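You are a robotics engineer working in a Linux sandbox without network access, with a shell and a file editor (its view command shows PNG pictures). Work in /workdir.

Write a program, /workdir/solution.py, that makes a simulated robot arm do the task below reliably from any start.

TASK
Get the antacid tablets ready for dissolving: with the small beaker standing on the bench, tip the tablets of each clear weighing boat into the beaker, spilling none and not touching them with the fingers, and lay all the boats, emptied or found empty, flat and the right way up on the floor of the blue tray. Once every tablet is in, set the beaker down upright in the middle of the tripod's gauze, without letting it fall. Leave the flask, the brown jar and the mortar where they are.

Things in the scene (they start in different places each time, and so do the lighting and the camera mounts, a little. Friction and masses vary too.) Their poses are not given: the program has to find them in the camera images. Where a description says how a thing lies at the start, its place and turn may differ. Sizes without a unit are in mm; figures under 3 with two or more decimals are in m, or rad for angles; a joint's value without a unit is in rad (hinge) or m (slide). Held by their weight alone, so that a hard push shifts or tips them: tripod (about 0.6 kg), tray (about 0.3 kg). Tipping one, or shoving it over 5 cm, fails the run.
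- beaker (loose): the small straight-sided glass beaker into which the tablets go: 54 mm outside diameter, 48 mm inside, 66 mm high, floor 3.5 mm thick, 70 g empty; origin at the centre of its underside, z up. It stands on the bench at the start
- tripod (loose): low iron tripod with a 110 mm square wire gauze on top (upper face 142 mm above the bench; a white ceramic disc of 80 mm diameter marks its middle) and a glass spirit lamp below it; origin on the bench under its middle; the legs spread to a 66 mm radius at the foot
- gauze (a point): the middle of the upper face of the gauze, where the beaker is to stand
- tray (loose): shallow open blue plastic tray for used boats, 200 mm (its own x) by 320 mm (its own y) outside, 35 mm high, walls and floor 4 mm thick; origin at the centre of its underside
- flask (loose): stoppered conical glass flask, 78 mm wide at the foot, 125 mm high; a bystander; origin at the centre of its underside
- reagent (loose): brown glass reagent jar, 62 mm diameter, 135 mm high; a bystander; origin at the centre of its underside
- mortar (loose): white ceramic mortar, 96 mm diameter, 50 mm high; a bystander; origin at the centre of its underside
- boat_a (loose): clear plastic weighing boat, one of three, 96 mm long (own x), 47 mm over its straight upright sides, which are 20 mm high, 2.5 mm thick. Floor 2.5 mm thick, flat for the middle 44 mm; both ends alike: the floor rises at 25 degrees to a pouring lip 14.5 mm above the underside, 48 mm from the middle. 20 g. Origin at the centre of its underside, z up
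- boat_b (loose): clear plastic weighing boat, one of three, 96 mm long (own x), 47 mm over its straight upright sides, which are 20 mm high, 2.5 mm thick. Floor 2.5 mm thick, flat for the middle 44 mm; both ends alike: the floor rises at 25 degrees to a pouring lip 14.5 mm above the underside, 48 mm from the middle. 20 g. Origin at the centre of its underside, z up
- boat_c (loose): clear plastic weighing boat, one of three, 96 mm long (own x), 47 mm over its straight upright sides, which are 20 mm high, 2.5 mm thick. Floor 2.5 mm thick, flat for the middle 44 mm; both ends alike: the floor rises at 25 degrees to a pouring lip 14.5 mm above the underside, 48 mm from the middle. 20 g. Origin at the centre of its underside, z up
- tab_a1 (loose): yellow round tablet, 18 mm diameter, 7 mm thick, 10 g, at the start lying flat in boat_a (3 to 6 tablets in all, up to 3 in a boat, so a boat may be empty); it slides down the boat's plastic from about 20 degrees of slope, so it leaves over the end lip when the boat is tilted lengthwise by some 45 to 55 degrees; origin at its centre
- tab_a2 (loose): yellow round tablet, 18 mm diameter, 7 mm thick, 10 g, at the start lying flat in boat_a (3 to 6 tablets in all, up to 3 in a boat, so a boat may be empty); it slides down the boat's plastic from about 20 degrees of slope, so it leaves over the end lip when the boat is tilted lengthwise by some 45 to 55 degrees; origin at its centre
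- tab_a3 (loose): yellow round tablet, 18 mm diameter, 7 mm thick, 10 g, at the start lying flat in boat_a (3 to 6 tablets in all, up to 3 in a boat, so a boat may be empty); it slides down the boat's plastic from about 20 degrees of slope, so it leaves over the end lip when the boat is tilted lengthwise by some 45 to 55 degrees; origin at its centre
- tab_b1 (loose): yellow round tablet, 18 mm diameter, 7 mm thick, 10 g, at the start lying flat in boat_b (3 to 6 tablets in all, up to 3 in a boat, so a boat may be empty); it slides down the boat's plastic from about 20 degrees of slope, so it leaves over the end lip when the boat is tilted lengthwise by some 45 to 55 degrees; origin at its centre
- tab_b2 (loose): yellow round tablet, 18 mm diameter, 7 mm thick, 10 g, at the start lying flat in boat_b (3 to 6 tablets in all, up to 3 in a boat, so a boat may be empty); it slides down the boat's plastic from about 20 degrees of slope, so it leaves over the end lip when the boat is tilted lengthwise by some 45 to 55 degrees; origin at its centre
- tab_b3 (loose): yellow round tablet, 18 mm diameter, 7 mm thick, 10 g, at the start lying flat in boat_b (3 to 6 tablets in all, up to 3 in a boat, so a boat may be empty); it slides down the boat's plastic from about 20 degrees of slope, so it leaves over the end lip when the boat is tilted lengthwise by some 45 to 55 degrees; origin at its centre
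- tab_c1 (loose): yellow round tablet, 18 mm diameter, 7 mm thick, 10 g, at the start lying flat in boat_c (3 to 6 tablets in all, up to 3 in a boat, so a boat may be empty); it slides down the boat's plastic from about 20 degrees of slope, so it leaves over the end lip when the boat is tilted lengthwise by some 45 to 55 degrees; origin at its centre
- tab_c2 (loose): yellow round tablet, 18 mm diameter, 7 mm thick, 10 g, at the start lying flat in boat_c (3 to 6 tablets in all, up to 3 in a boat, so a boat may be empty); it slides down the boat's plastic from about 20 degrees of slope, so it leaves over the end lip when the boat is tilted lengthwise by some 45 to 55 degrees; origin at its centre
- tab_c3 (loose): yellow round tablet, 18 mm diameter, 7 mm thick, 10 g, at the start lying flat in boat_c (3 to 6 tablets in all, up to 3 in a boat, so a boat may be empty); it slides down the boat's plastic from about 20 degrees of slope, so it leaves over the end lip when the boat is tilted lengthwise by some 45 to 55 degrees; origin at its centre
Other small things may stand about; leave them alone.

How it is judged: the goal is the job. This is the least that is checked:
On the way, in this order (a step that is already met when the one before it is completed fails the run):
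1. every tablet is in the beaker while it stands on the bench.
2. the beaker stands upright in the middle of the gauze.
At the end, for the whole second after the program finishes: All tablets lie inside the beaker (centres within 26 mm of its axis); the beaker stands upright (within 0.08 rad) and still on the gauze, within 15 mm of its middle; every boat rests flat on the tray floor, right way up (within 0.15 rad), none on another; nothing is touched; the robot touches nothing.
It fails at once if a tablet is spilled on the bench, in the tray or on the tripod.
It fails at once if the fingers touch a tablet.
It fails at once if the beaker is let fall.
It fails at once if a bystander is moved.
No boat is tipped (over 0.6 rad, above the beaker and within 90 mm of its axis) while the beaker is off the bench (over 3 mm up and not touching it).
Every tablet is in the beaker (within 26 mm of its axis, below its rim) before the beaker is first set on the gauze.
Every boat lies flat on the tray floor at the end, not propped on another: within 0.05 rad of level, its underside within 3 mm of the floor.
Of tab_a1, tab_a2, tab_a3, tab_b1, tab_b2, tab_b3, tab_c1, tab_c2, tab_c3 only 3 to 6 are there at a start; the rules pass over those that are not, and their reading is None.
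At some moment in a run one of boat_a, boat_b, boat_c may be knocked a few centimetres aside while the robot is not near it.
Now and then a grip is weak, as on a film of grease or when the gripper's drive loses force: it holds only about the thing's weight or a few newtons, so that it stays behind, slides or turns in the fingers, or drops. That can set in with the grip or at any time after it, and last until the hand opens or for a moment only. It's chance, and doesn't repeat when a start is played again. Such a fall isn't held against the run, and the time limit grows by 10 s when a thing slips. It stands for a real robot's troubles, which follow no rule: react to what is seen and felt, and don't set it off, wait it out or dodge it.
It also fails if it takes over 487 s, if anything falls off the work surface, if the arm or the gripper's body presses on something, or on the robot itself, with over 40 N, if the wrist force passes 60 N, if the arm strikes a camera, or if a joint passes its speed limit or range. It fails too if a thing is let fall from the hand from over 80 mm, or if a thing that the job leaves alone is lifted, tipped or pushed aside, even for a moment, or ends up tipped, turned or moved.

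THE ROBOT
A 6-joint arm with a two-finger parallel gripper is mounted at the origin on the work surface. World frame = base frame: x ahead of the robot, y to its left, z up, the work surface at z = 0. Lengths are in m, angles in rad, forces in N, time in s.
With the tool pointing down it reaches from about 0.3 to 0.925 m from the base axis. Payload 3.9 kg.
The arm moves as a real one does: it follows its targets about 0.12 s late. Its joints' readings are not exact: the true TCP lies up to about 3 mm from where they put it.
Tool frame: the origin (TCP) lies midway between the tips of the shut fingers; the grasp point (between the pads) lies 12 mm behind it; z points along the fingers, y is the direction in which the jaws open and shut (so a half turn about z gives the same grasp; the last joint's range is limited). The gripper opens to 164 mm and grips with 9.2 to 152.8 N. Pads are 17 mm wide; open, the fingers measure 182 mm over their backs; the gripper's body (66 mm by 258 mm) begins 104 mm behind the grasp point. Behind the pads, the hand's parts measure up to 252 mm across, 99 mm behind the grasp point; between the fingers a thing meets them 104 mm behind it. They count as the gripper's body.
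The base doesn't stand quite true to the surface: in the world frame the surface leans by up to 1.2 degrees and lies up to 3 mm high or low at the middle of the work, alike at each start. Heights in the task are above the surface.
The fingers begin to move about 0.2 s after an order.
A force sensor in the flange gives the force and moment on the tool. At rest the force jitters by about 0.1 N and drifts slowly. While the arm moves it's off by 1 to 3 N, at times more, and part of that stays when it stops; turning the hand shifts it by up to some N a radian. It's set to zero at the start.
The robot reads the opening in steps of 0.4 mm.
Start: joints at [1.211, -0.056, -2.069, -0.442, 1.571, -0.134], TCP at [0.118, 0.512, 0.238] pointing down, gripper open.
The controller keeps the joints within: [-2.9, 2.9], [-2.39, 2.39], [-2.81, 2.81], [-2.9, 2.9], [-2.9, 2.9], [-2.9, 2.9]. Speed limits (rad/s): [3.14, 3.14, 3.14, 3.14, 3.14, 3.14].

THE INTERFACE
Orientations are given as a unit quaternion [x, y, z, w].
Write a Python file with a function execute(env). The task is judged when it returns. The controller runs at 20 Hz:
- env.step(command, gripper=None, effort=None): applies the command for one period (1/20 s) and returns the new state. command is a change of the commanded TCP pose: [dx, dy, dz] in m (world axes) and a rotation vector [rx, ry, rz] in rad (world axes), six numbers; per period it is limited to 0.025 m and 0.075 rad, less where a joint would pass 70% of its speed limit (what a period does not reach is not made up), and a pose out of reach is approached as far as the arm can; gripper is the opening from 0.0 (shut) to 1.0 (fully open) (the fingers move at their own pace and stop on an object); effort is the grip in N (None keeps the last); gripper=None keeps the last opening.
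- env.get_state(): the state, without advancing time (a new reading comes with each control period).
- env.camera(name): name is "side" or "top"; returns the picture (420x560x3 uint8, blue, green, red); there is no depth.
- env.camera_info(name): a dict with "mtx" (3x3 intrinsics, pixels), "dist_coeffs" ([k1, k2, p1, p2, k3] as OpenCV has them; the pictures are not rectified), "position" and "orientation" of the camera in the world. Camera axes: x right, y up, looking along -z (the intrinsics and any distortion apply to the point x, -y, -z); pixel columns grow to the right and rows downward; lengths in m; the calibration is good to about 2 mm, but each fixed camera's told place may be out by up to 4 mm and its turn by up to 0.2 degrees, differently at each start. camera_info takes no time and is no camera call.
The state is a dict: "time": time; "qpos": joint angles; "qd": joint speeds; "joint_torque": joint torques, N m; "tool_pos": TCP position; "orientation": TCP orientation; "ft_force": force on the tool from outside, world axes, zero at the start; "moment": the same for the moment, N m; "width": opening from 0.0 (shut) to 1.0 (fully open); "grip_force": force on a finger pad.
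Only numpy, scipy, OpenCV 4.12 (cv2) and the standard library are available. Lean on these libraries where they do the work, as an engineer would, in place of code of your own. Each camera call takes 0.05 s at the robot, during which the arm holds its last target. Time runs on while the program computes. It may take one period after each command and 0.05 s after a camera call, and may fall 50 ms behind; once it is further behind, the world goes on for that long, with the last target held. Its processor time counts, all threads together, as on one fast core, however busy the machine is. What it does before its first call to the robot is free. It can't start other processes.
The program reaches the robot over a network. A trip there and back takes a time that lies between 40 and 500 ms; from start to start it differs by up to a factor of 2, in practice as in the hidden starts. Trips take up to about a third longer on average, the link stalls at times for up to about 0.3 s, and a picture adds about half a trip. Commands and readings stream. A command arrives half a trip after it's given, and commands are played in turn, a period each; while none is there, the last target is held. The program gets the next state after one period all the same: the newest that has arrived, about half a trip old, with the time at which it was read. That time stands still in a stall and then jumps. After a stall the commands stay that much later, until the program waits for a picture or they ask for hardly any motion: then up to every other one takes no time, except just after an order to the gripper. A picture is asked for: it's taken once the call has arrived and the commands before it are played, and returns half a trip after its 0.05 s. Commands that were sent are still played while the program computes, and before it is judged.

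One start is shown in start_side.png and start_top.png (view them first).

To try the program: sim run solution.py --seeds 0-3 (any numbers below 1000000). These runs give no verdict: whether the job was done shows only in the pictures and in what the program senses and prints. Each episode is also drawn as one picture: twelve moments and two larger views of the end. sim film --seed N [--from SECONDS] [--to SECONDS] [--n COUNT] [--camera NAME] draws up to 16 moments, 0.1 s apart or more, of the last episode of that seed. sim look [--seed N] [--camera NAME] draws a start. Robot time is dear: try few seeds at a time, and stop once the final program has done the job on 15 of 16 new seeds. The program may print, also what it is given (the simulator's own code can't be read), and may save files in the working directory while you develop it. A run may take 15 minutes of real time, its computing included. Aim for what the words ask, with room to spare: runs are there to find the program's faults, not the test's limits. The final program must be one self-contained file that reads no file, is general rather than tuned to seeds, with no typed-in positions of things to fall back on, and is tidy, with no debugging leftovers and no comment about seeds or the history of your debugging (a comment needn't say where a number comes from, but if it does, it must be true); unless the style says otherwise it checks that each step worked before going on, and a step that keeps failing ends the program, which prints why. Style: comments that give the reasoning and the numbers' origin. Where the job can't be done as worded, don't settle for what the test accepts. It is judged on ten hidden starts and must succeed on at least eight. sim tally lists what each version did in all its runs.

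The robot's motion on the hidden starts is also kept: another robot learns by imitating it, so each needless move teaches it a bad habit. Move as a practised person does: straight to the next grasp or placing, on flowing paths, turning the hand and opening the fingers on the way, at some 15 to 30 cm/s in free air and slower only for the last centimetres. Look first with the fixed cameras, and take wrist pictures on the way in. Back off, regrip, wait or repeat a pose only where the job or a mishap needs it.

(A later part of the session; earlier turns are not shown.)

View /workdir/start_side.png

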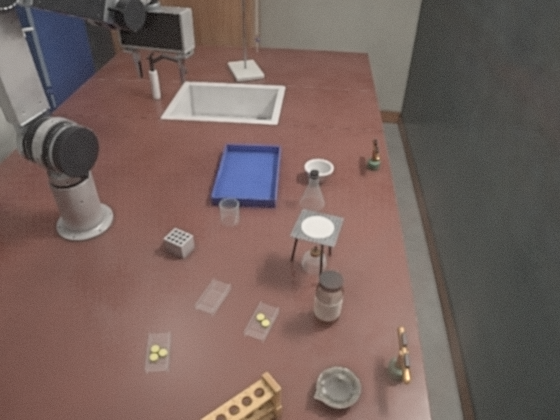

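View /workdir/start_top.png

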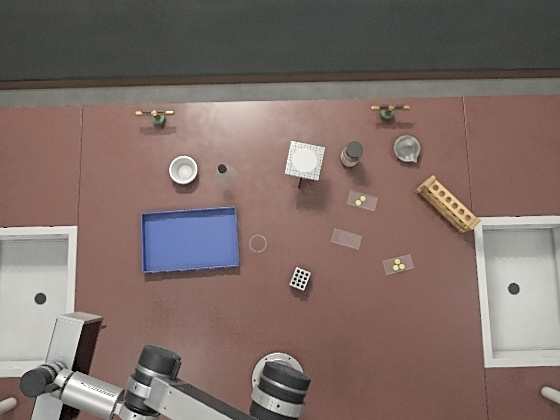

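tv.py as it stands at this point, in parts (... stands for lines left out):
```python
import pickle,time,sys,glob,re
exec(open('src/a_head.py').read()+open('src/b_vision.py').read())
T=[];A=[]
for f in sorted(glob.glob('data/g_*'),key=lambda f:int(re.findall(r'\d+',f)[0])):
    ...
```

```bash
cd /workdir; python3 - <<'E'
s=open('src/c_arm.py').read()
s=s.replace("(-0.040, -0.105, -FOREARM), (0.040, -0.030, 0.0)","(-0.040, -0.115, -FOREARM), (0.040, -0.040, 0.0)")
s+='''

def clearance(poses, boxes, obstacles, reach=0.04):
    """For each pose, the least gap (up to reach) to the obstacle points; -1 if it can't be held."""
    joints, frames = solve_arm(poses)
    usable = (np.abs(joints) < JOINT_RANGE).all(1) & (np.sin(joints[:, 4]) > 0.3)
    gap = np.where(usable, reach, -1.0)
    if not usable.any():
        return gap
    for index, (middle, axes, half) in enumerate(place_boxes(frames, ARM_BOXES + boxes)):
        middle, axes = middle[usable], axes[usable]
        extent = np.abs(axes) @ half
        low, high = (middle - extent).min(0), (middle + extent).max(0)
        if index < len(ARM_BOXES):  # only the fingers and their load may come near the bench
            gap[usable] = np.minimum(gap[usable], middle[:, 2] - extent[:, 2] - 0.01)
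        near = obstacles[((obstacles > low - reach) & (obstacles < high + reach)).all(1)]
        if len(near):
            local = near @ axes.astype(np.float32) - (middle[:, None] @ axes).astype(np.float32)
            outside = np.maximum(np.abs(local) - half.astype(np.float32), 0)
            least = np.sqrt(np.einsum("ijk,ijk->ij", outside, outside).min(1))
            gap[usable] = np.minimum(gap[usable], least)
    return gap


def in_view(camera, poses, points, boxes=()):
    """For each pose, whether the arm leaves all the points (its own, or common ones) in view."""
    points = np.broadcast_to(points, (len(poses), *np.shape(points)[-2:]))
    seen = np.ones(len(poses), bool)
    for middle, axes, half in place_boxes(solve_arm(poses)[1], ARM_BOXES + list(boxes)):
        start, ray = (points - middle[:, None]) @ axes, (camera.position - points) @ axes + 1e-9
        first, second = (-half - start) / ray, (half - start) / ray
        enter, leave = np.minimum(first, second).max(2), np.maximum(first, second).min(2)
        seen &= (leave < np.maximum(enter, 0)).all(1)
    return seen
'''
open('src/c_arm.py','w').write(s)

s=open('src/b_vision.py').read()
a=s.index("def yellowness");b=s.index("def maximise")
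s=s[:a]+'''def edge_contrast(camera, pale, points, normals):
    """How much paler it is just inside an outline than outside, at each of its points."""
    step = at_height(0.0025 * normals, 0.0)
    inside, outside = camera.sample(pale, np.stack([points - step, points + step]))
    return inside - outside


'''+s[b:]
s=s.replace("return outline_score(camera, pale, points, normals, 100).mean()","return np.tanh(edge_contrast(camera, pale, points, normals) / 100).mean()")
s=s.replace('''    if quality > 0.15 and np.linalg.norm(xy) < 0.014:
        camera.position[:2] -= xy
    return xy, quality
''','''    if quality < 0.3:
        raise Failure("the arm's base is not in the top picture")
    camera.position[:2] -= xy
''')
a=s.index("def fit_rectangle");b=s.index("def find_tray")
s=s[:a]+'''def fit_rectangle(camera, pale, pose, half, heights, scale):
    """Refine a pose [x, y, yaw]; heights(normals) gives the height of each visible edge.

    The quality (up to 1) says whether all the outline is there, however faintly.
    """
    points, normals = outline(half, 0.004)
    keep = (np.abs(points) < half - 0.003).any(1)  # corners are blurred
    points, normals = points[keep], normals[keep]
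    z = heights(normals)

    def contrast(p):
        edge = at_height(p[:2] + turn(points, p[2]), z)
        return edge_contrast(camera, pale, edge, turn(normals, p[2]))

    pose, _ = maximise(lambda p: np.tanh(contrast(p) / scale).mean(), pose, [0.002, 0.002, 0.05])
    parts = [part.mean() for part in np.array_split(np.tanh(contrast(pose) / (scale / 4)), 10)]
    return pose, (np.mean(parts) + np.min(parts)) / 2


'''+s[b:]
s=s.replace('''    if quality < 0.3:
        raise Failure("the tripod's''','''    if quality < 0.5:
        raise Failure("the tripod's''')
a=s.index("def yellow_patch");b=s.index("def fit_boat")
s=s[:a]+'''def tripod_legs(gauze, yaw, z):
    """Points down the three legs, the first of which stands towards yaw."""
    radius = np.interp(z, [0, GAUZE_HEIGHT], [TRIPOD_FOOT, 0.042])  # at the top: from side pictures
    return np.array([at_height(gauze.xy + np.outer(radius, heading(yaw + leg * 2 * np.pi / 3)), z)
                     for leg in range(3)])


def find_leg_yaw(side, image, gauze):
    """One leg stands square to a side of the gauze; the dark lines in the side view tell which."""
    lines = cv2.morphologyEx(image[..., 2], cv2.MORPH_BLACKHAT, np.ones((7, 7), np.uint8))
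    lines = cv2.dilate(lines, np.ones((1, 5), np.uint8))  # the side camera is a few mm out
    z = np.linspace(0.005, 0.09, 12)
    return max(gauze.yaw + np.arange(4) * np.pi / 2,
               key=lambda yaw: side.sample(lines, tripod_legs(gauze, yaw, z)).mean())


def find_yellow(camera, image, xy, yaw, half, z):
    """The middle of the tablets within a level rectangle, or None if there are none."""
    grid = np.stack(np.meshgrid(*(np.arange(-h, h, 0.0015) for h in half)), -1)
    spots = xy + turn(grid, yaw)
    blue, green, red = cv2.split(cv2.GaussianBlur(image, (0, 0), 0.7))
    # Green above blue; the red bench has a little of that too, which is taken off.
    yellow = camera.sample(green - blue - 0.2 * np.maximum(red - green, 0), at_height(spots, z))
    ground, peak = max(np.percentile(yellow, 20), -10), yellow.max()
    DBG.append(('yel', round(ground), round(peak)))
    if peak < 11:
        return None
    weight = np.clip(((yellow - ground) / (peak - ground) - 0.35) / 0.25, 0, 1)
    return (spots * weight[..., None]).sum((0, 1)) / weight.sum()


'''+s[b:]
s=s.replace('''    load: float = 0.0  # yellow area inside it, in tablets
    load_xy: np.ndarray = field(default_factory=lambda: np.zeros(2))  # middle of that area

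    @property
    def loaded(self):
        return self.load > 0.35
''','''    load: np.ndarray = None  # the middle of its tablets, if it has any

    @property
    def loaded(self):
        return self.load is not None

    @property
    def done(self):
        return self.floor > 0 and not self.loaded

    def points(self, spacing, grow=0.0, z=BOAT_HEIGHT):
        edge = outline(BOAT_HALF + grow, spacing)[0]
        return at_height(self.xy + turn(edge, self.yaw), self.floor + z)
''').replace("@dataclass\nclass Boat","@dataclass(eq=False)\nclass Boat")
s=s.replace("    if quality < 0.4 or tinted","    if quality < 0.55 or tinted")
s=s.replace("load = yellow_patch(","load = find_yellow(").replace("quality, *load)","quality, load)")
a=s.index("def find_boats");b=s.index("def on_circle")
s=s[:a]+'''def find_boats(camera, image, tray):
    """All that look like boats, best first."""
    view = camera.sample(paleness(image), at_height(MAP_XY, 0.012))
    fits = [fit_boat(camera, image, pose, tray)
            for pose in rectangle_candidates(view, BOAT_HALF, 4, 9)]
    boats = []
    for boat in sorted(filter(None, fits), key=lambda b: -b.quality):
        if all(np.linalg.norm(boat.xy - other.xy) > 0.04 for other in boats):
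            boats.append(boat)
    return boats


'''+s[b:]
a=s.index("def find_cap");b=s.index("def not_bench")
s=s[:a]+'''def find_caps(camera, image, radius, height, least):
    """Even, dark grey discs, such as the jar's lid or the flask's stopper, best first."""
    _, green, red = cv2.split(image)
    spots = at_height(MAP_XY, height)
    view = camera.sample(red + 3 * np.abs(red - green), spots)
    inside = np.maximum(on_circle(view, radius - 0.005), on_circle(view, radius / 3)).max(0)
    score = np.tanh((on_circle(view, radius + 0.005) - inside) / 30).mean(0)
    score[camera.sample(redness(image), spots) > 0.04] = -1  # a shadow on the bench
    return [MAP_XY[cell] for cell in peaks(score, 3) if score[cell] > least]


'''+s[b:]
s=s.replace("    return ((red < 0.4 * usual) | (yellowness(image) > 0.9)).astype(np.float32)","    wood = image[..., 1] - image[..., 0] > 0.2 * image[..., 1] + 2\n    return ((red < 0.4 * usual) | wood).astype(np.float32)")
s=s.replace("np.arange(0.015, 0.121, 0.015)  # none of the small things is taller","np.arange(0.015, 0.166, 0.015)  # the tallest, a test-tube rack, measures 0.155")
s=s.replace('''    return columns[np.maximum.accumulate(solid[:, ::-1], 1)[:, ::-1]]''','''    solid = np.maximum.accumulate(solid[:, ::-1], 1)[:, ::-1]
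    return columns[solid]''')
s=s.replace('''    use = np.abs(patch - np.median(patch)) < 55
''','''    use = np.abs(patch - np.median(patch)) < 55
    use &= ~ndimage.binary_dilation(crop[..., 1] - crop[..., 0] > 22).ravel()  # and so are tablets
''').replace('''    patch = cv2.getRectSubPix(image.min(2), (size, size), tuple(corner + 14.0)).ravel()
''','''    crop = cv2.getRectSubPix(image, (size, size), tuple(corner + 14.0))
    patch = crop.min(2).ravel()
''')
s=s.replace('''    score = np.tanh((ring''','''    yellow = camera.sample(image[..., 1] - image[..., 0], spots) > 18
    inner = np.where(on_circle(yellow, 0.017), outer, inner)  # tablets are pale too
    score = np.tanh((ring''').replace('''    view = camera.sample(paleness(image), at_height(MAP_XY, floor + 0.65 * BEAKER_HEIGHT))
    view = cv2.GaussianBlur(view, (0, 0), 0.6)''','''    spots = at_height(MAP_XY, floor + 0.65 * BEAKER_HEIGHT)
    view = cv2.GaussianBlur(camera.sample(paleness(image), spots), (0, 0), 0.6)''')
s=s.replace("    if score[cell] < 0.3:","    if score[cell] < 0.6:")
open('src/b_vision.py','w').write(s)
E
cat > src/d_scene.py <<'E'

# ---------------------------------------------------------------- what is where

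def upright_points(xy, radii, heights):
    """Points on a round thing, its radius running linearly between those given."""
    levels = np.linspace(heights[0], heights[-1], int((heights[-1] - heights[0]) / 0.012) + 2)
    ring = circle(int(2 * np.pi * max(radii) / 0.009) + 1)
    return np.vstack([at_height(xy + np.interp(z, heights, radii) * ring, z) for z in levels])


class Scene:
    """The places of all things, from a first top and side picture and kept up to date."""

    def __init__(self, top, top_image, side, side_image, arm_pose):
        self.top, self.side = top, side
        align_on_base(top, top_image)
        self.tray = find_tray(top, top_image)
        self.gauze = find_gauze(top, top_image)
        self.beaker = find_beaker(top, top_image)
        if self.beaker is None:
            raise Failure("the beaker is not in the top picture")
        self.fixed = self.tall_things(top_image, side_image)
        self.boats = self.free_standing(find_boats(top, top_image, self.tray))[:3]
        if len(self.boats) < 3:
            raise Failure(f"only {len(self.boats)} of the three boats are in the top picture")
        clutter = find_clutter(top, top_image, side, side_image, self.explained(arm_pose))
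        base = upright_points(np.zeros(2), [0.086, 0.06, 0.06], [0, 0.04, 0.17])
        self.fixed = np.vstack([self.fixed, clutter, base])
        self.align_side(side_image)

    def tall_things(self, top_image, side_image):
        """Points on the tray's rim, the tripod and its lamp, the jar and the flask."""
        tray, gauze = self.tray, self.gauze
        rims = [at_height(tray.xy + turn(outline(half, 0.008)[0], tray.yaw), z) for half, z in
                ((TRAY_HALF, TRAY_HEIGHT), (TRAY_HALF - TRAY_WALL, TRAY_HEIGHT),
                 (TRAY_HALF - TRAY_WALL, 0.018))]
        squares = [at_height(gauze.xy + turn(outline(np.full(2, half), 0.008)[0], gauze.yaw), z)
                   for half in (GAUZE_HALF, 0.035, 0.015) for z in (GAUZE_HEIGHT, 0.134)]
        legs = tripod_legs(gauze, find_leg_yaw(self.side, side_image, gauze),
                           np.arange(0, GAUZE_HEIGHT, 0.008)).reshape(-1, 3)
        legs = [legs + offset for offset in at_height(0.004 * circle(4), 0.0)]
        lamp = upright_points(gauze.xy, [0.04, 0.04, 0.015], [0, 0.05, 0.1])
        jars = [upright_points(xy, [0.031, 0.031, 0.028, 0], [0, 0.11, 0.135, 0.136])
                for xy in find_caps(self.top, top_image, 0.026, 0.135, 0.3)[:1]]
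        flasks = [upright_points(xy, [0.039, 0.015, 0.015], [0, 0.09, 0.125])
                  for xy in find_caps(self.top, top_image, 0.013, 0.125, 0.9)]
        return np.vstack(rims + squares + legs + [lamp] + jars + flasks)

    def free_standing(self, boats):
        """Without the false boats that are really part of a known thing."""
        tall = self.fixed[self.fixed[:, 2] > 0.05, :2]
        return [b for b in boats if np.linalg.norm(tall - b.xy, axis=1).min() > 0.03
                and np.linalg.norm(self.beaker - b.xy) > 0.03]

    def explained(self, arm_pose):
        """The map cells that the top camera sees as a known thing or as the arm."""
        corners = np.array(list(itertools.product((-1, 1), repeat=3)))
        arm = place_boxes(solve_arm(arm_pose[None])[1], ARM_BOXES + finger_boxes(FULL_OPENING))
        shapes = [middle[0] + corners * half @ axes[0].T for middle, axes, half in arm]
        shapes += [boat.points(1) for boat in self.boats]
        shapes.append(upright_points(self.beaker, [BEAKER_RADIUS] * 2, [0, BEAKER_HEIGHT]))
        shapes.append(at_height(self.tray.xy + turn(outline(TRAY_HALF, 1)[0], self.tray.yaw), 0.03))
        shapes.append(self.fixed[np.linalg.norm(self.fixed[:, :2] - self.gauze.xy, axis=1) < 0.079])

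        def cells(points):
            on_bench = self.top.back_project(self.top.project(points), 0.0)
            return np.rint((on_bench - MAP_XY[0, 0]) / MAP_STEP).astype(np.int32)[:, ::-1].copy()

        mask = np.zeros(MAP_XY.shape[:2], np.uint8)
        for shape in shapes:
            cv2.fillConvexPoly(mask, cv2.convexHull(cells(shape)), 1)
        cv2.polylines(mask, list(cells(self.fixed)[:, None]), True, 1, 3)
        return ndimage.binary_dilation(mask, iterations=4)

    def tablets_in_side(self, image, middle):
        """Where the side camera sees the tablets that are thought to be at a 3-D point."""
        return find_yellow(self.side, image, middle[:2], 0.0, (0.03, 0.04), middle[2])

    def align_side(self, image):
        """Shift the side camera so that it sees the tablets where the top camera does."""
        shifts = []
        for boat in self.boats:
            if boat.loaded:
                seen = self.tablets_in_side(image, at_height(boat.load, TABLET_SEEN))
                shifts += [] if seen is None else [seen - boat.load]
        if shifts:
            self.side.position[:2] -= np.median(shifts, 0)

    def obstacles(self, without=None, beaker=True):
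        parts = [self.fixed] + [b.points(0.008) for b in self.boats if b is not without]
        if beaker:
            parts.append(upright_points(self.beaker, [BEAKER_RADIUS] * 2, [0, BEAKER_HEIGHT]))
        return np.vstack(parts).astype(np.float32)

    def beaker_outline(self):
        return np.vstack([at_height(self.beaker + 0.03 * circle(8), z) for z in (0, BEAKER_HEIGHT)])

    def update(self, image, arm_pose, boxes, missing=0):
        """Re-find the boats in view, and as many more as are missing; returns how many still are."""
        kept = []
        for boat in self.boats:
            if not in_view(self.top, arm_pose[None], boat.points(0.03, 0.004), boxes)[0]:
                kept.append(boat)
                continue
            found = fit_boat(self.top, image, np.r_[boat.xy, boat.yaw], self.tray)
            if found and np.linalg.norm(found.xy - boat.xy) < 0.008:
                vars(boat).update(vars(found))
                kept.append(boat)
            else:
                missing += 1
        if missing:
            others = [b for b in self.free_standing(find_boats(self.top, image, self.tray))
                      if all(np.linalg.norm(b.xy - k.xy) > 0.04 for k in kept)
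                      and in_view(self.top, arm_pose[None], b.points(0.03), boxes)[0]]
            kept += others[:missing]
            missing -= len(others[:missing])
        self.boats = kept
        return missing

    def update_beaker(self, image, arm_pose, boxes):
        """Follow the beaker if it has been pushed; returns whether it is accounted for."""
        if not in_view(self.top, arm_pose[None], self.beaker_outline(), boxes)[0]:
            return True
        xy, share = fit_beaker(self.top, image, self.beaker)
        print('  beaker refit', ((xy - self.beaker) * 1e3).round(1), round(share, 2))
        if share < 0.15 or np.linalg.norm(xy - self.beaker) > 0.003:
            xy = find_beaker(self.top, image, near=(self.beaker, 0.15))
            if xy is None:
                return False
            self.beaker = xy
        return True
E
cat > src/e_plan.py <<'E'

# ---------------------------------------------------------------- planning

CRUISE, CREEP = 0.27, 0.07  # m/s in free air, and in the last centimetres
TURN_RATE = 1.1  # rad/s
# Speed changes are spread over 0.55 s, which keeps the acceleration near 1 m/s^2;
# tablets that slide from 20 degrees of slope stay put up to 3.5 m/s^2.
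BLEND = np.hanning(13)[1:-1] / np.hanning(13).sum()
UP = np.array([0.0, 0.0, 1.0])
LEAST_GAP, GOOD_GAP = 0.006, 0.02  # what must stay free round the arm, and what should
FINGER_GAP = 0.0045  # between the fingers and the bench; the arm's readings are good to 3 mm
RELEASE_OPENING = 0.066

POUR_TILT = np.radians(66)  # tablets leave by 55 degrees; the rest allows for more friction
POUR_RATE = 0.45  # rad/s, at which tablets leave the lip at no more than about 0.25 m/s
LIP_SETBACK = 0.012  # they then pass the rim some 5 to 14 mm beyond the lip


@dataclass
class Grip:
    """How the hand holds a boat. The boat's x axis points to the end that pours."""
    sign: int  # +1 if the hand's yaw is the boat's heading, -1 if it is the reverse
    lean: float  # of the hand, back from that end
    shift: float  # of the pads along the boat, from its middle
    opening: float  # of the jaws on the way in

    @property
    def tip(self):
        """The TCP in the boat's frame, with the pads' lowest corner just off the bench."""
        return np.array([self.shift + 0.006 * np.sin(self.lean), 0,
                         FINGER_GAP + 0.0085 * abs(np.sin(self.lean))])

    def boat_axes(self, yaw, tilt=0.0):
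        return Rotation.from_euler("ZY", [yaw + (self.sign < 0) * np.pi, tilt]).as_matrix()

    def pose(self, at, yaw, tilt=0.0, point=(0, 0, 0)):
        """The hand pose that brings a point of the boat to a place, nose down by tilt."""
        tip = at + self.boat_axes(yaw, tilt) @ (self.tip - point)
        return np.r_[tip, yaw, self.sign * (self.lean - tilt)]

    def carried(self, pose, point):
        """Where a point of the level boat is when the hand is at a pose."""
        return pose[:3] + (np.asarray(point) - self.tip) @ self.boat_axes(pose[3]).T

    def boxes(self):
        """The shut fingers and the boat. The boat's box has a frame of its own."""
        boat = (self, (*-BOAT_HALF, 0), (*BOAT_HALF, BOAT_HEIGHT))
        return finger_boxes(2 * BOAT_HALF[1]) + [boat]

    def frame(self, origin, axes):
        """The boat's frame, given the tool's."""
        axes = axes @ tool_axes(self.pose(np.zeros(3), 0.0)[None])[0].T @ self.boat_axes(0.0)
        return origin - axes @ self.tip, axes


def timed(poses, speeds, rates=TURN_RATE):
    """One pose per period along straight legs, each at its own speed and turning rate."""
    poses = np.array(poses)
    legs = np.diff(poses, axis=0)
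    spans = np.maximum(np.linalg.norm(legs[:, :3], axis=1) / speeds,
                       np.linalg.norm(legs[:, 3:], axis=1) / rates)
    times = np.r_[0, np.cumsum(spans + 1e-6)]
    ticks = np.linspace(0, times[-1], int(np.ceil(times[-1] / PERIOD)) + 1)
    return np.stack([np.interp(ticks, times, column) for column in poses.T], 1)


def blended(path):
    """The path with its corners rounded, starting and ending at rest."""
    half = len(BLEND) // 2
    return ndimage.convolve1d(np.pad(path, ((half, half), (0, 0)), "edge"), BLEND, 0, mode="nearest")


def moved(pose, shift):
    return pose + np.r_[shift, np.zeros(5 - len(shift))]


def plan_route(start, goal, boxes, obstacles, leave=0.04, arrive=0.04, least_z=0.06):
    """The quickest clear one of a family of arches from start to goal, as timed poses.

    It rises by leave from the start and comes down by arrive onto the goal,
    either upright or along the fingers, and crosses at least_z or higher.
    """
    def exits(pose, length):
        """(direction, length) of the straight ways out from a pose that are clear."""
        back = -tool_axes(pose[None])[0, :, 2]
        least = min(GOOD_GAP, clearance(pose[None], boxes, obstacles)[0]) - 0.003
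        ways = []
        for direction in [UP] + [back] * bool(length and back[2] < 0.98):
            steps = np.arange(0.01, 0.161, 0.01)
            gaps = clearance(np.array([moved(pose, s * direction) for s in steps]), boxes, obstacles)
            free = np.r_[0, steps][np.argmin(np.r_[gaps > least, False])]
            ways += [(direction, s) for s in (length, length + 0.04, length + 0.1) if s <= free + 1e-6]
        return ways, least

    (outs, start_gap), (ins, goal_gap) = exits(start, leave), exits(goal, arrive)
    options = []
    for (out, out_length), (back, back_length), cruise, bow in itertools.product(
            outs, ins, least_z + np.array([0, 0.04, 0.09, 0.16]), (0, -0.06, -0.12, 0.06)):
        first, last = moved(start, out * out_length), moved(goal, back * back_length)
        share = np.array([0.15, 0.32, 0.5, 0.68, 0.85])
        middle = first + np.outer(share, last - first)
        middle[:, 2] = np.maximum(middle[:, 2], cruise)
        # The arm can't come close to its base, so a long crossing swings round it.
        radius = np.hypot(*middle.T[:2])
        nearest = min(0.43, np.hypot(*first[:2]), np.hypot(*last[:2]))
        middle[:, :2] *= ((np.maximum(radius, nearest) + bow * np.sin(np.pi * share)) / radius)[:, None]
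        poses = np.array([start, moved(start, out * min(leave, 0.012)), first, *middle, last,
                          moved(goal, back * min(arrive, 0.015)), goal])
        length = np.linalg.norm(np.diff(poses[:, :3], axis=0), axis=1).sum()
        options.append((round(length, 4), poses))
    speeds = np.array([1.3 * CREEP, 0.2] + [CRUISE] * 6 + [0.18, CREEP])
    options = dict(options)  # of equally long ones, most are the very same
    for length in sorted(options)[:120]:
        path = timed(options[length], speeds)
        # Both the sharp and the rounded path must be clear, since a stop sharpens a corner.
        for trial in (path[::2], blended(path)[1::2]):
            from_ends = [np.linalg.norm(trial[:, :3] - end[:3], axis=1) for end in (start, goal)]
            needed = np.minimum.reduce([start_gap + 0.2 * np.maximum(from_ends[0] - leave, 0),
                                        goal_gap + 0.2 * np.maximum(from_ends[1] - arrive, 0),
                                        np.full(len(trial), GOOD_GAP)])
            if any((clearance(trial[k:k + 16], boxes, obstacles, GOOD_GAP + 0.001)
                    < needed[k:k + 16] - 0.001).any() for k in range(0, len(trial), 16)):
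                break
        else:
            return path
    return None


def hand_yaws(yaw, step, xy):
    """yaw plus the multiples of step that the last joint can reach over a place."""
    yaws = wrap(yaw, step) + step * np.arange(-round(5 / step), round(5 / step) + 1)
    return yaws[np.abs(yaws - np.arctan2(xy[1], xy[0])) < 2.9]


def tightness(gap):
    """The cost of little room, on the same scale as radians turned."""
    return np.where(gap < LEAST_GAP, np.inf, 150 * np.maximum(0.016 - gap, 0))


def pour_pose(grip, beaker, yaw, tilt):
    """The boat turns about its lowest front corners, just above the beaker's rim.

    Those corners pass outside the rim, so the walls clear it by some 6 mm. The
    level boat waits higher and further back; the lip is in place by 22 degrees,
    before any tablet can reach it.
    """
    early = max(1 - tilt / np.radians(22), 0)
    setback = LIP_SETBACK + LIP_HEIGHT * np.sin(tilt) + 0.015 * early
    gap = np.interp(np.degrees(tilt), [0, 22, 40], [0.022, 0.007, 0.003])
    corner = at_height(beaker, BEAKER_HEIGHT + gap) - setback * grip.boat_axes(yaw)[:, 0]
    return grip.pose(corner, yaw, tilt, (BOAT_HALF[0], 0, 0))


def pour_poses(grip, beaker, yaw, count=13):
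    return np.array([pour_pose(grip, beaker, yaw, tilt) for tilt in np.linspace(0, POUR_TILT, count)])


def cameras_on_load(scene, grip, boat, pose):
    """The cameras that see a held boat's tablets clearly, with no other tablets behind them."""
    patch = grip.carried(pose, at_height(outline((0.021, 0.012), 1)[0], TABLET_SEEN))
    others = [b.load for b in scene.boats if b.loaded and b is not boat] + [scene.beaker]
    cameras = []
    for camera in (scene.top, scene.side):
        behind = camera.back_project(camera.project(patch.mean(0)), 0.012)
        if (np.linalg.norm(others - behind, axis=1).min() > 0.055
                and in_view(camera, pose[None], patch)[0]):
            cameras.append(camera)
    return cameras


def plan_pour(scene, grip, boat, yaw_now):
    """(cost, hand yaw) of the best side to pour from."""
    options = []
    for yaw in hand_yaws(0.0, np.radians(15), scene.beaker):
        if abs(yaw - yaw_now) < 2.7:
            cameras = cameras_on_load(scene, grip, boat, pour_pose(grip, scene.beaker, yaw, 0.0))
            blind = 1.2 * (scene.top not in cameras) + 0.9 * (scene.side not in cameras)
            options.append((abs(yaw - yaw_now) + blind + 4 * (not cameras), yaw))
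    obstacles = scene.obstacles(without=boat, beaker=False)
    best = np.inf, None
    for cost, yaw in sorted(options):
        if cost < best[0]:
            gap = clearance(pour_poses(grip, scene.beaker, yaw, 5), grip.boxes(), obstacles).min()
            best = min(best, (cost + tightness(gap - 0.004), yaw), key=lambda option: option[0])
    return best


def plan_places(scene, grip, boat, start):
    """Yields (cost, hand pose) for free places in the tray, best first.

    The boats go square to the tray, one to each third of its length.
    """
    tray = scene.tray
    poses = []
    for x, y in itertools.product((-0.03, 0, 0.03), (-0.092, 0, 0.092)):
        spot = at_height(tray.xy + turn([x, y], tray.yaw), TRAY_WALL + 0.0007)
        poses += [grip.pose(spot, yaw) for yaw in hand_yaws(tray.yaw, np.pi / 2, spot)]
    poses = np.array(poses)
    cost = np.abs(poses[:, 3] - start[3]) + 2 * np.linalg.norm(poses[:, :2] - start[:2], axis=1)
    boxes = grip.boxes() + finger_boxes(RELEASE_OPENING)
    cost += tightness(clearance(poses, boxes, scene.obstacles(without=boat)) - 0.003)
    return [(cost[i], poses[i]) for i in np.argsort(cost) if np.isfinite(cost[i])]


def plan_grips(scene, boat, start):
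    """(cost, grip, hand pose) of the ways to take a boat across its width, best first.

    Leaning back by 35 degrees shows the load to the top camera and halves the
    hand's lean when pouring. Other leans and grips off the middle get the wide
    hand past the tripod and the jar.
    """
    liked = np.radians(35 if boat.loaded else 0)
    options = []
    for sign, lean, shift in itertools.product((1, -1), np.radians([0, 12, 24, 35, 43, 50, 57]),
                                               (0, -0.012, -0.024, 0.012)):
        for yaw in hand_yaws(boat.yaw, np.pi, boat.xy):
            grip = Grip(sign, lean, shift, 0.0)
            cost = 1.5 * abs(lean - liked) + 50 * abs(shift) + 0.3 * abs(yaw - start[3])
            options.append((cost, grip, grip.pose(at_height(boat.xy, boat.floor), yaw)))
    poses = np.array([option[2] for option in options])
    obstacles = scene.obstacles(without=boat)
    # Wide jaws forgive an error in the boat's place; narrow ones fit between neighbours.
    openings = [0.072, 0.062]
    extra = np.array([tightness(clearance(poses, finger_boxes(opening), obstacles)) + 0.7 * i
                      for i, opening in enumerate(openings)])
    options = [(cost + more.min(), replace(grip, opening=openings[more.argmin()]), pose)
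               for (cost, grip, pose), more in zip(options, extra.T) if np.isfinite(more.min())]
    return sorted(options, key=lambda option: option[0])


def plan_boat(scene, boat, start):
    """(grip, grasp pose, route to it, hand yaw for pouring), or None if the boat is boxed in."""
    plans, pours, places = [], {}, {}
    for cost, grip, pose in plan_grips(scene, boat, start):
        if len(plans) >= 5:
            break
        key = grip.sign, grip.lean, pose[3]  # the shift hardly matters once the boat is up
        if key in places:
            continue
        pour_cost, yaw = plan_pour(scene, grip, boat, pose[3]) if boat.loaded else (0, pose[3])
        places[key] = np.isfinite(pour_cost) and plan_places(scene, grip, boat, np.r_[pose[:3], yaw, 0])
        if places[key]:
            plans.append((cost + pour_cost + 0.5 * places[key][0][0], grip, pose, yaw))
    for _, grip, pose, yaw in sorted(plans, key=lambda plan: plan[0]):
        route = plan_route(start, pose, finger_boxes(grip.opening), scene.obstacles())
        if route is not None:
            return grip, pose, route, yaw
    return None


def plan_beaker(scene, start):
    """(grasp pose, route to it, route on to just above the gauze, the boxes it takes up)."""
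    depth = 0.024  # of the fingertips below the rim: the whole pad, and the hand above the gauze
    options = []
    for yaw, pitch in itertools.product(hand_yaws(0.0, np.radians(15), scene.beaker),
                                        np.radians([0, 15, -15, 30, -30, 45, -45])):
        tip = scene.beaker + 0.01 * np.sin(pitch) * heading(yaw)
        options.append(np.r_[tip, BEAKER_HEIGHT - depth, yaw, pitch])
    poses = np.array(options)
    others = scene.obstacles(beaker=False)
    cost = 0.6 * np.abs(poses[:, 3] - start[3]) + 2 * np.abs(poses[:, 4])
    cost += tightness(clearance(poses, finger_boxes(BEAKER_OPENING), others) - 0.002)
    for pose in poses[np.argsort(cost)[:min(12, np.isfinite(cost).sum())]]:
        glass = BeakerGrip(at_height(scene.beaker, 0.0), pose)
        above = moved(pose, np.r_[scene.gauze.xy - scene.beaker, GAUZE_HEIGHT + 0.003])
        carry = plan_route(pose, above, glass.boxes(), others, leave=0.04, arrive=0.03,
                           least_z=above[2] + 0.03)
        if carry is not None:
            route = plan_route(start, pose, finger_boxes(BEAKER_OPENING), scene.obstacles())
            if route is not None:
                return pose, route, carry
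    raise Failure("there is no clear way to take the beaker to the gauze")
E
python3 - <<'E'
# one representation for anything held: a box fixed in the tool frame
s=open('/workdir/src/e_plan.py').read()
a=s.index("    def boxes(self):");b=s.index("def timed")
s=s[:a]+'''    def boxes(self):
        """The shut fingers and the boat between them."""
        return holding_boxes(self.pose(np.zeros(3), 0.0), np.zeros(3), BOAT_HALF, BOAT_HEIGHT)


def holding_boxes(pose, foot, half, height):
    """Boxes for the fingers and for a thing that stands at foot while the hand is at pose."""
    axes = tool_axes(pose[None])[0].T
    level = Rotation.from_euler("z", pose[3]).as_matrix()
    fixed_to_tool = axes @ (foot - pose[:3]), axes @ level
    return finger_boxes(2 * half[1]) + [(fixed_to_tool, (*-half, 0), (*half, height))]


'''+s[b:]
s=s.replace("        glass = BeakerGrip(at_height(scene.beaker, 0.0), pose)\n","        boxes = holding_boxes(pose, at_height(scene.beaker, 0.0), np.full(2, BEAKER_RADIUS), BEAKER_HEIGHT)\n").replace("glass.boxes()","boxes")
s=s.replace("RELEASE_OPENING = 0.066","RELEASE_OPENING, BEAKER_OPENING = 0.066, 0.08")
open('/workdir/src/e_plan.py','w').write(s)
s=open('/workdir/src/c_arm.py').read()
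s=s.replace('''    for name, low, high in boxes:
        origin, axes = frames[name]
''','''    for frame, low, high in boxes:
        if isinstance(frame, str):
            origin, axes = frames[frame]
        else:  # a held thing's own origin and axes, in the tool frame
            origin, axes = frames["tool"]
            origin, axes = origin + axes @ frame[0], axes @ frame[1]
''')
open('/workdir/src/c_arm.py','w').write(s)
s=open('/workdir/src/a_head.py').read()
s=s.replace("TABLET_RADIUS, TABLET_TOP = 0.009, 0.0095  # top face, above the boat's underside","TABLET_SEEN = 0.008  # the middle of what a camera sees of a tablet, above the boat's underside")
open('/workdir/src/a_head.py','w').write(s)
s=open('/workdir/src/b_vision.py').read().replace("TABLET_TOP","TABLET_SEEN")
open('/workdir/src/b_vision.py','w').write(s)
E
cat > ts.py <<'E'
import pickle,time,sys,glob,re
exec(''.join(open(f).read() for f in sorted(glob.glob('src/[a-e]_*.py'))))
np.set_printoptions(suppress=True,linewidth=200,precision=3)
START=np.r_[BENCH_TURN.inv().apply(np.array([.1174,.5113,.238])-BENCH_ORIGIN),1.345,0]
T=[];S={}
for f in sorted(glob.glob('data/g_*'),key=lambda f:int(re.findall(r'\d+',f)[0])):
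    d=pickle.load(open(f,'rb'));c=Camera(d['top_info']);sd=Camera(d['side_info']);im=d['top'][0].astype(np.float32);DBG.clear()
    if 'nominal' in d:
        align_on_base=lambda *a:None; find_leg_yaw=lambda s,i,g:np.pi+wrap(g.yaw,np.pi/2)
    p0=sd.position.copy();t=time.process_time()
    try: sc=Scene(c,im,sd,d['side'][0].astype(np.float32),START)
    except Failure as e: print(f,e,[x[1:] for x in DBG if isinstance(x,tuple) and not isinstance(x[0],str)]);continue
    t=time.process_time()-t;S[f[7:-4]]=dict(vars(sc),top=vars(c),side=vars(sd),boats=[vars(b) for b in sc.boats],tray=vars(sc.tray),gauze=vars(sc.gauze))
    q=sorted([float(x[1]) for x in DBG if isinstance(x,tuple) and not isinstance(x[0],str) and x[2]>.55])
    print(f[7:-4],'%.1fs'%t,len(sc.fixed),q[::-1],[x[1:] for x in DBG if isinstance(x,tuple) and isinstance(x[0],str) and x[0]=='yel'],(sd.position-p0)*1e3, [x[1] for x in DBG if isinstance(x,tuple) and isinstance(x[0],str) and x[0]=='beaker'])
    v=cv2.resize(d['top'][0],None,fx=1.2,fy=1.2);P=sc.obstacles();P=P[np.argsort(P[:,2])]
    for u,p in zip(c.project(at_height(P[:,:2],0.)),P): cv2.circle(v,tuple(np.rint(u*1.2).astype(int)),1,(int(255-p[2]*1500),255 if p[2]<.06 else 100,int(p[2]*1500)),-1)
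    T.append(v[100:450,70:630])
pickle.dump(S,open('scenes.pkl','wb'))
cv2.imwrite('pics/a.png',np.vstack([np.hstack(T[3*r:3*r+3]) for r in range(5)]))
E
python3 ts.py
```

View /workdir/pics/a.png

```text
00 1.7s 5985 [1.0, 1.0, 1.0, 0.6100000143051147] [(2, 2), (2, 40), (2, 39), (2, 3), (1, 35), (1, 42)] [ 0.8   -1.332  0.   ] [[0.99, 0.58, 0.48]]
01 1.5s 6996 [1.0, 1.0, 1.0, 0.7599999904632568] [(3, 38), (3, 40), (2, 35), (2, 4), (1, 32), (2, 40), (1, 46)] [-1.105  3.183  0.   ] [[1.0, 0.7, 0.64]]
02 1.4s 7606 [1.0, 1.0, 1.0, 0.5899999737739563, 0.23999999463558197] [(1, 36), (1, 27), (1, 35), (2, 6), (1, 22), (2, 39), (1, 41)] [-5.949 -5.421  0.   ] [[1.0, 0.73, 0.69]]
03 1.4s 6827 [1.0, 1.0, 1.0, 0.5699999928474426] [(1, 38), (1, 36), (1, 34), (2, 6), (0, 43), (0, 40), (0, 42)] [-2.156  0.839  0.   ] [[0.99, 0.63, 0.6]]
04 1.4s 6644 [1.0, 1.0, 1.0, 0.7099999785423279, 0.30000001192092896] [(3, 41), (3, 39), (3, 41), (2, 4), (2, 50), (2, 46), (2, 53)] [1.302 2.405 0.   ] [[1.0, 0.69, 0.62]]
05 1.6s 6586 [1.0, 1.0, 1.0, 0.7400000095367432, 0.6399999856948853, 0.30000001192092896] [(1, 33), (1, 35), (1, 1), (0, 2), (1, 2), (1, 31), (2, 35)] [ 0.001 -2.239  0.   ] [[0.97, 0.56, 0.53]]
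06 1.6s 6414 [1.0, 1.0, 1.0, 0.6700000166893005, 0.4699999988079071, 0.2199999988079071] [(2, 36), (3, 37), (3, 36), (1, 2), (1, 44), (0, 42), (0, 44)] [-2.203 -4.144  0.   ] [[1.0, 0.71, 0.68]]
07 1.5s 7292 [1.0, 1.0, 1.0, 0.4000000059604645] [(0, 43), (0, 38), (0, 38), (-1, 41), (-1, 47), (-1, 49)] [ 0.164 -0.642  0.   ] [[0.99, 0.69, 0.66]]
08 1.6s 7306 [1.0, 1.0, 1.0, 0.6600000262260437, 0.4099999964237213] [(2, 45), (1, 41), (2, 44), (1, 3), (2, 57), (3, 57), (2, 59)] [1.831 2.823 0.   ] [[1.0, 0.68, 0.65]]
09 1.6s 7594 [1.0, 1.0, 1.0, 0.6200000047683716] [(3, 34), (2, 31), (3, 33), (2, 4), (2, 35), (1, 36), (3, 26)] [ 1.641 -1.746  0.   ] [[0.98, 0.69, 0.63]]
10 1.6s 7622 [1.0, 1.0, 1.0, 0.7900000214576721, 0.28999999165534973] [(1, 35), (1, 39), (1, 41), (1, 2), (1, 33), (1, 34), (2, 44)] [ 3.499 -5.656  0.   ] [[1.0, 0.74, 0.72]]
11 1.5s 6085 [1.0, 1.0, 1.0, 0.11999999731779099] [(3, 49), (3, 48), (3, 47), (2, 54), (2, 60), (1, 61)] [ 0.752 -1.077  0.   ] [[1.0, 0.56, 0.5]]
12 1.6s 6419 [1.0, 1.0, 0.9900000095367432, 0.5899999737739563, 0.46000000834465027] [(1, 43), (1, 42), (2, 43), (1, 1), (2, 55), (1, 57), (1, 59)] [ 1.763 -1.87   0.   ] [[0.78, 0.71, 0.62]]
13 1.6s 7189 [1.0, 1.0, 1.0, 0.5799999833106995] [(1, 35), (1, 36), (1, 34), (0, 2), (2, 32), (2, 31), (1, 43)] [ 2.71 -1.32  0.  ] [[0.96, 0.78, 0.64]]
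14 1.6s 7101 [1.0, 1.0, 1.0, 0.6700000166893005, 0.44999998807907104] [(1, 2), (2, 38), (2, 40), (1, 3), (2, 52), (2, 51)] [0.366 3.34  0.   ] [[0.98, 0.74, 0.69]]
data/g_15.pkl only 2 of the three boats are in the top picture [(np.float32(1.0), np.float64(1.0)), (np.float32(1.0), np.float64(0.8)), (np.float32(0.27), np.float64(0.8)), (np.float32(0.54), np.float64(0.67)), (np.float32(-0.26), np.float64(0.0)), (np.float32(-0.34), np.float64(0.0)), (np.float32(0.41), np.float64(1.0)), (np.float32(-0.26), np.float64(0.0)), (np.float32(-0.37), np.float64(0.0))]
100 1.5s 5282 [1.0, 1.0, 1.0, 0.6899999976158142, 0.28999999165534973] [(2, 40), (2, 2), (2, 43), (-1, 2), (0, 1), (0, 1)] [0. 0. 0.] [[0.99, 0.64, 0.59]]
101 1.4s 6414 [1.0, 1.0, 0.9900000095367432, 0.7200000286102295, 0.5299999713897705] [(2, 41), (1, 40), (2, 39), (1, 3), (1, 2), (1, 2), (0, 1)] [0. 0. 0.] [[0.99, 0.69, 0.61]]
102 1.5s 5371 [1.0, 0.9800000190734863, 0.8899999856948853, 0.5600000023841858, 0.5299999713897705, 0.3799999952316284, 0.25] [(2, 39), (2, 38), (3, 36), (3, 4), (1, 34), (0, 1), (1, 1)] [-18.516  -1.634   0.   ] [[0.97, 0.6, 0.44]]
103 1.5s 5565 [1.0, 1.0, 1.0, 0.7400000095367432] [(4, 43), (3, 4), (4, 4), (3, 5), (1, 2)] [0. 0. 0.] [[0.97, 0.83, 0.7]]
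104 1.5s 5192 [1.0, 0.9900000095367432, 0.8899999856948853, 0.6000000238418579, 0.4300000071525574, 0.3400000035762787] [(1, 40), (1, 36), (1, 33), (1, 2), (1, 2), (1, 42), (0, 1)] [-5.065 24.782  0.   ] [[0.99, 0.66, 0.46]]
105 1.6s 6042 [1.0, 1.0, 1.0, 0.6100000143051147, 0.11999999731779099] [(2, 39), (2, 38), (2, 3), (2, 4), (1, 5), (1, 17)] [-24.924  38.387   0.   ] [[0.91, 0.44, 0.4]]
106 1.5s 6188 [1.0, 1.0, 1.0, 0.6499999761581421, 0.38999998569488525] [(0, 33), (0, 36), (0, 35), (0, 1), (0, 34), (1, 2), (0, 1)] [ 15.263 -34.251   0.   ] [[0.96, 0.68, 0.65]]
107 1.3s 5683 [1.0, 1.0, 1.0, 0.7200000286102295] [(0, 42), (0, 41), (0, 39), (1, 3), (1, 42), (1, 2), (0, 1)] [ 6.757 35.728  0.   ] [[1.0, 0.6, 0.48]]
108 1.5s 5653 [1.0, 1.0, 1.0, 0.3700000047683716, 0.27000001072883606] [(-1, 39), (-1, 0), (-1, 39), (1, 1), (1, 2)] [0. 0. 0.] [[0.93, 0.45, 0.38]]
109 1.4s 4815 [1.0, 1.0, 1.0, 0.6299999952316284, 0.36000001430511475] [(2, 44), (2, 44), (3, 45), (2, 4), (1, 2), (0, 35), (0, 5)] [25.577 -2.915  0.   ] [[0.93, 0.51, 0.46]]
110 1.7s 6200 [1.0, 0.9100000262260437, 0.8299999833106995, 0.6600000262260437, 0.33000001311302185, 0.17000000178813934] [(2, 39), (2, 32), (2, 32), (1, 2), (1, 34), (1, 6), (0, 1)] [-20.148  18.739   0.   ] [[0.98, 0.61, 0.51]]
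111 1.5s 5735 [1.0, 1.0, 0.9900000095367432, 0.6399999856948853, 0.5, 0.4300000071525574] [(1, 34), (1, 36), (1, 36), (2, 4), (1, 2), (1, 2), (1, 39)] [21.106 31.36   0.   ] [[1.0, 0.62, 0.45]]
112 1.7s 5139 [1.0, 1.0, 1.0, 0.5799999833106995, 0.3400000035762787] [(2, 40), (2, 41), (2, 3), (2, 4), (0, 1), (0, 1)] [0. 0. 0.] [[0.98, 0.64, 0.62]]
113 1.6s 6657 [1.0, 1.0, 1.0, 0.2800000011920929, 0.23999999463558197] [(2, 40), (2, 3), (2, 36), (1, 2), (0, 1)] [0. 0. 0.] [[1.0, 0.57, 0.52]]
114 1.5s 5817 [1.0, 1.0, 1.0, 0.5199999809265137] [(2, 43), (2, 44), (2, 44), (1, 35), (1, 1), (0, 1)] [-12.959  32.977   0.   ] [[0.97, 0.68, 0.61]]
115 1.3s 6051 [1.0, 1.0, 1.0, 0.6000000238418579] [(2, 39), (2, 40), (2, 34), (2, 6), (0, 10), (0, 1), (1, 2)] [0. 0. 0.] [[0.96, 0.74, 0.66]]
116 1.3s 5011 [1.0, 1.0, 1.0, 0.7099999785423279, 0.23000000417232513] [(1, 37), (1, 32), (1, 33), (0, 2), (1, 2), (0, 18), (1, 42)] [16.566  4.695  0.   ] [[0.99, 0.63, 0.55]]
117 1.3s 5933 [1.0, 1.0, 1.0, 0.44999998807907104, 0.3199999928474426] [(1, 40), (1, 41), (2, 44), (1, 1), (1, 2), (0, 1)] [0. 0. 0.] [[0.97, 0.67, 0.43]]
118 1.3s 6676 [1.0, 1.0, 1.0, 0.7300000190734863] [(1, 31), (1, 1), (1, 33), (1, 3), (1, 2), (1, 1)] [0. 0. 0.] [[0.97, 0.79, 0.65]]
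119 1.3s 6294 [1.0, 1.0, 1.0, 0.7200000286102295] [(1, 44), (1, 42), (0, 39), (-2, 1), (1, 1), (1, 2), (1, 34)] [-8.199 -3.266  0.   ] [[0.99, 0.77, 0.65]]
120 1.3s 5992 [1.0, 1.0, 1.0, 0.699999988079071, 0.17000000178813934] [(2, 3), (2, 34), (3, 38), (2, 4), (1, 1), (0, 1)] [0. 0. 0.] [[1.0, 0.7, 0.66]]
121 1.2s 5324 [1.0, 1.0, 1.0, 0.2199999988079071] [(3, 43), (3, 43), (3, 42), (0, 1), (1, 41), (1, 2)] [17.111 26.329  0.   ] [[1.0, 0.41, 0.37]]
122 1.8s 6503 [1.0, 1.0, 1.0, 0.5] [(2, 35), (2, 31), (2, 2), (0, 1), (0, 10)] [0. 0. 0.] [[0.98, 0.56, 0.53]]
123 1.6s 5856 [1.0, 1.0, 1.0, 0.7400000095367432, 0.44999998807907104] [(2, 39), (2, 41), (2, 2), (2, 6), (0, 1), (1, 7)] [0. 0. 0.] [[1.0, 0.54, 0.47]]
124 1.7s 6215 [1.0, 0.9800000190734863, 0.7799999713897705, 0.6800000071525574, 0.6100000143051147] [(3, 40), (3, 42), (3, 7), (3, 36), (2, 3), (0, 1), (1, 1), (0, 1)] [0. 0. 0.] [[0.96, 0.8, 0.67]]
125 1.5s 5782 [1.0, 1.0, 1.0, 0.6700000166893005, 0.47999998927116394] [(1, 38), (1, 40), (1, 38), (0, 3), (1, 2), (1, 2), (1, 39)] [25.151 24.629  0.   ] [[1.0, 0.53, 0.35]]
126 1.4s 6264 [1.0, 1.0, 1.0] [(3, 32), (3, 34), (3, 33), (0, 1), (1, 34), (0, 1)] [-19.656   5.658   0.   ] [[0.99, 0.69, 0.61]]
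127 1.3s 5195 [1.0, 1.0, 1.0, 0.44999998807907104, 0.4300000071525574] [(1, 31), (1, 35), (1, 37), (1, 2), (1, 2), (0, 1)] [0. 0. 0.] [[0.96, 0.52, 0.39]]
128 1.2s 5756 [1.0, 1.0, 1.0, 0.6200000047683716, 0.4399999976158142] [(3, 40), (3, 37), (3, 38), (2, 4), (1, 2), (1, 2), (0, 1)] [0. 0. 0.] [[1.0, 0.75, 0.63]]
129 1.3s 7054 [1.0, 1.0, 1.0, 0.7799999713897705, 0.3700000047683716] [(1, 35), (1, 37), (1, 1), (1, 2), (1, 2), (0, 1)] [0. 0. 0.] [[1.0, 0.68, 0.57]]
```

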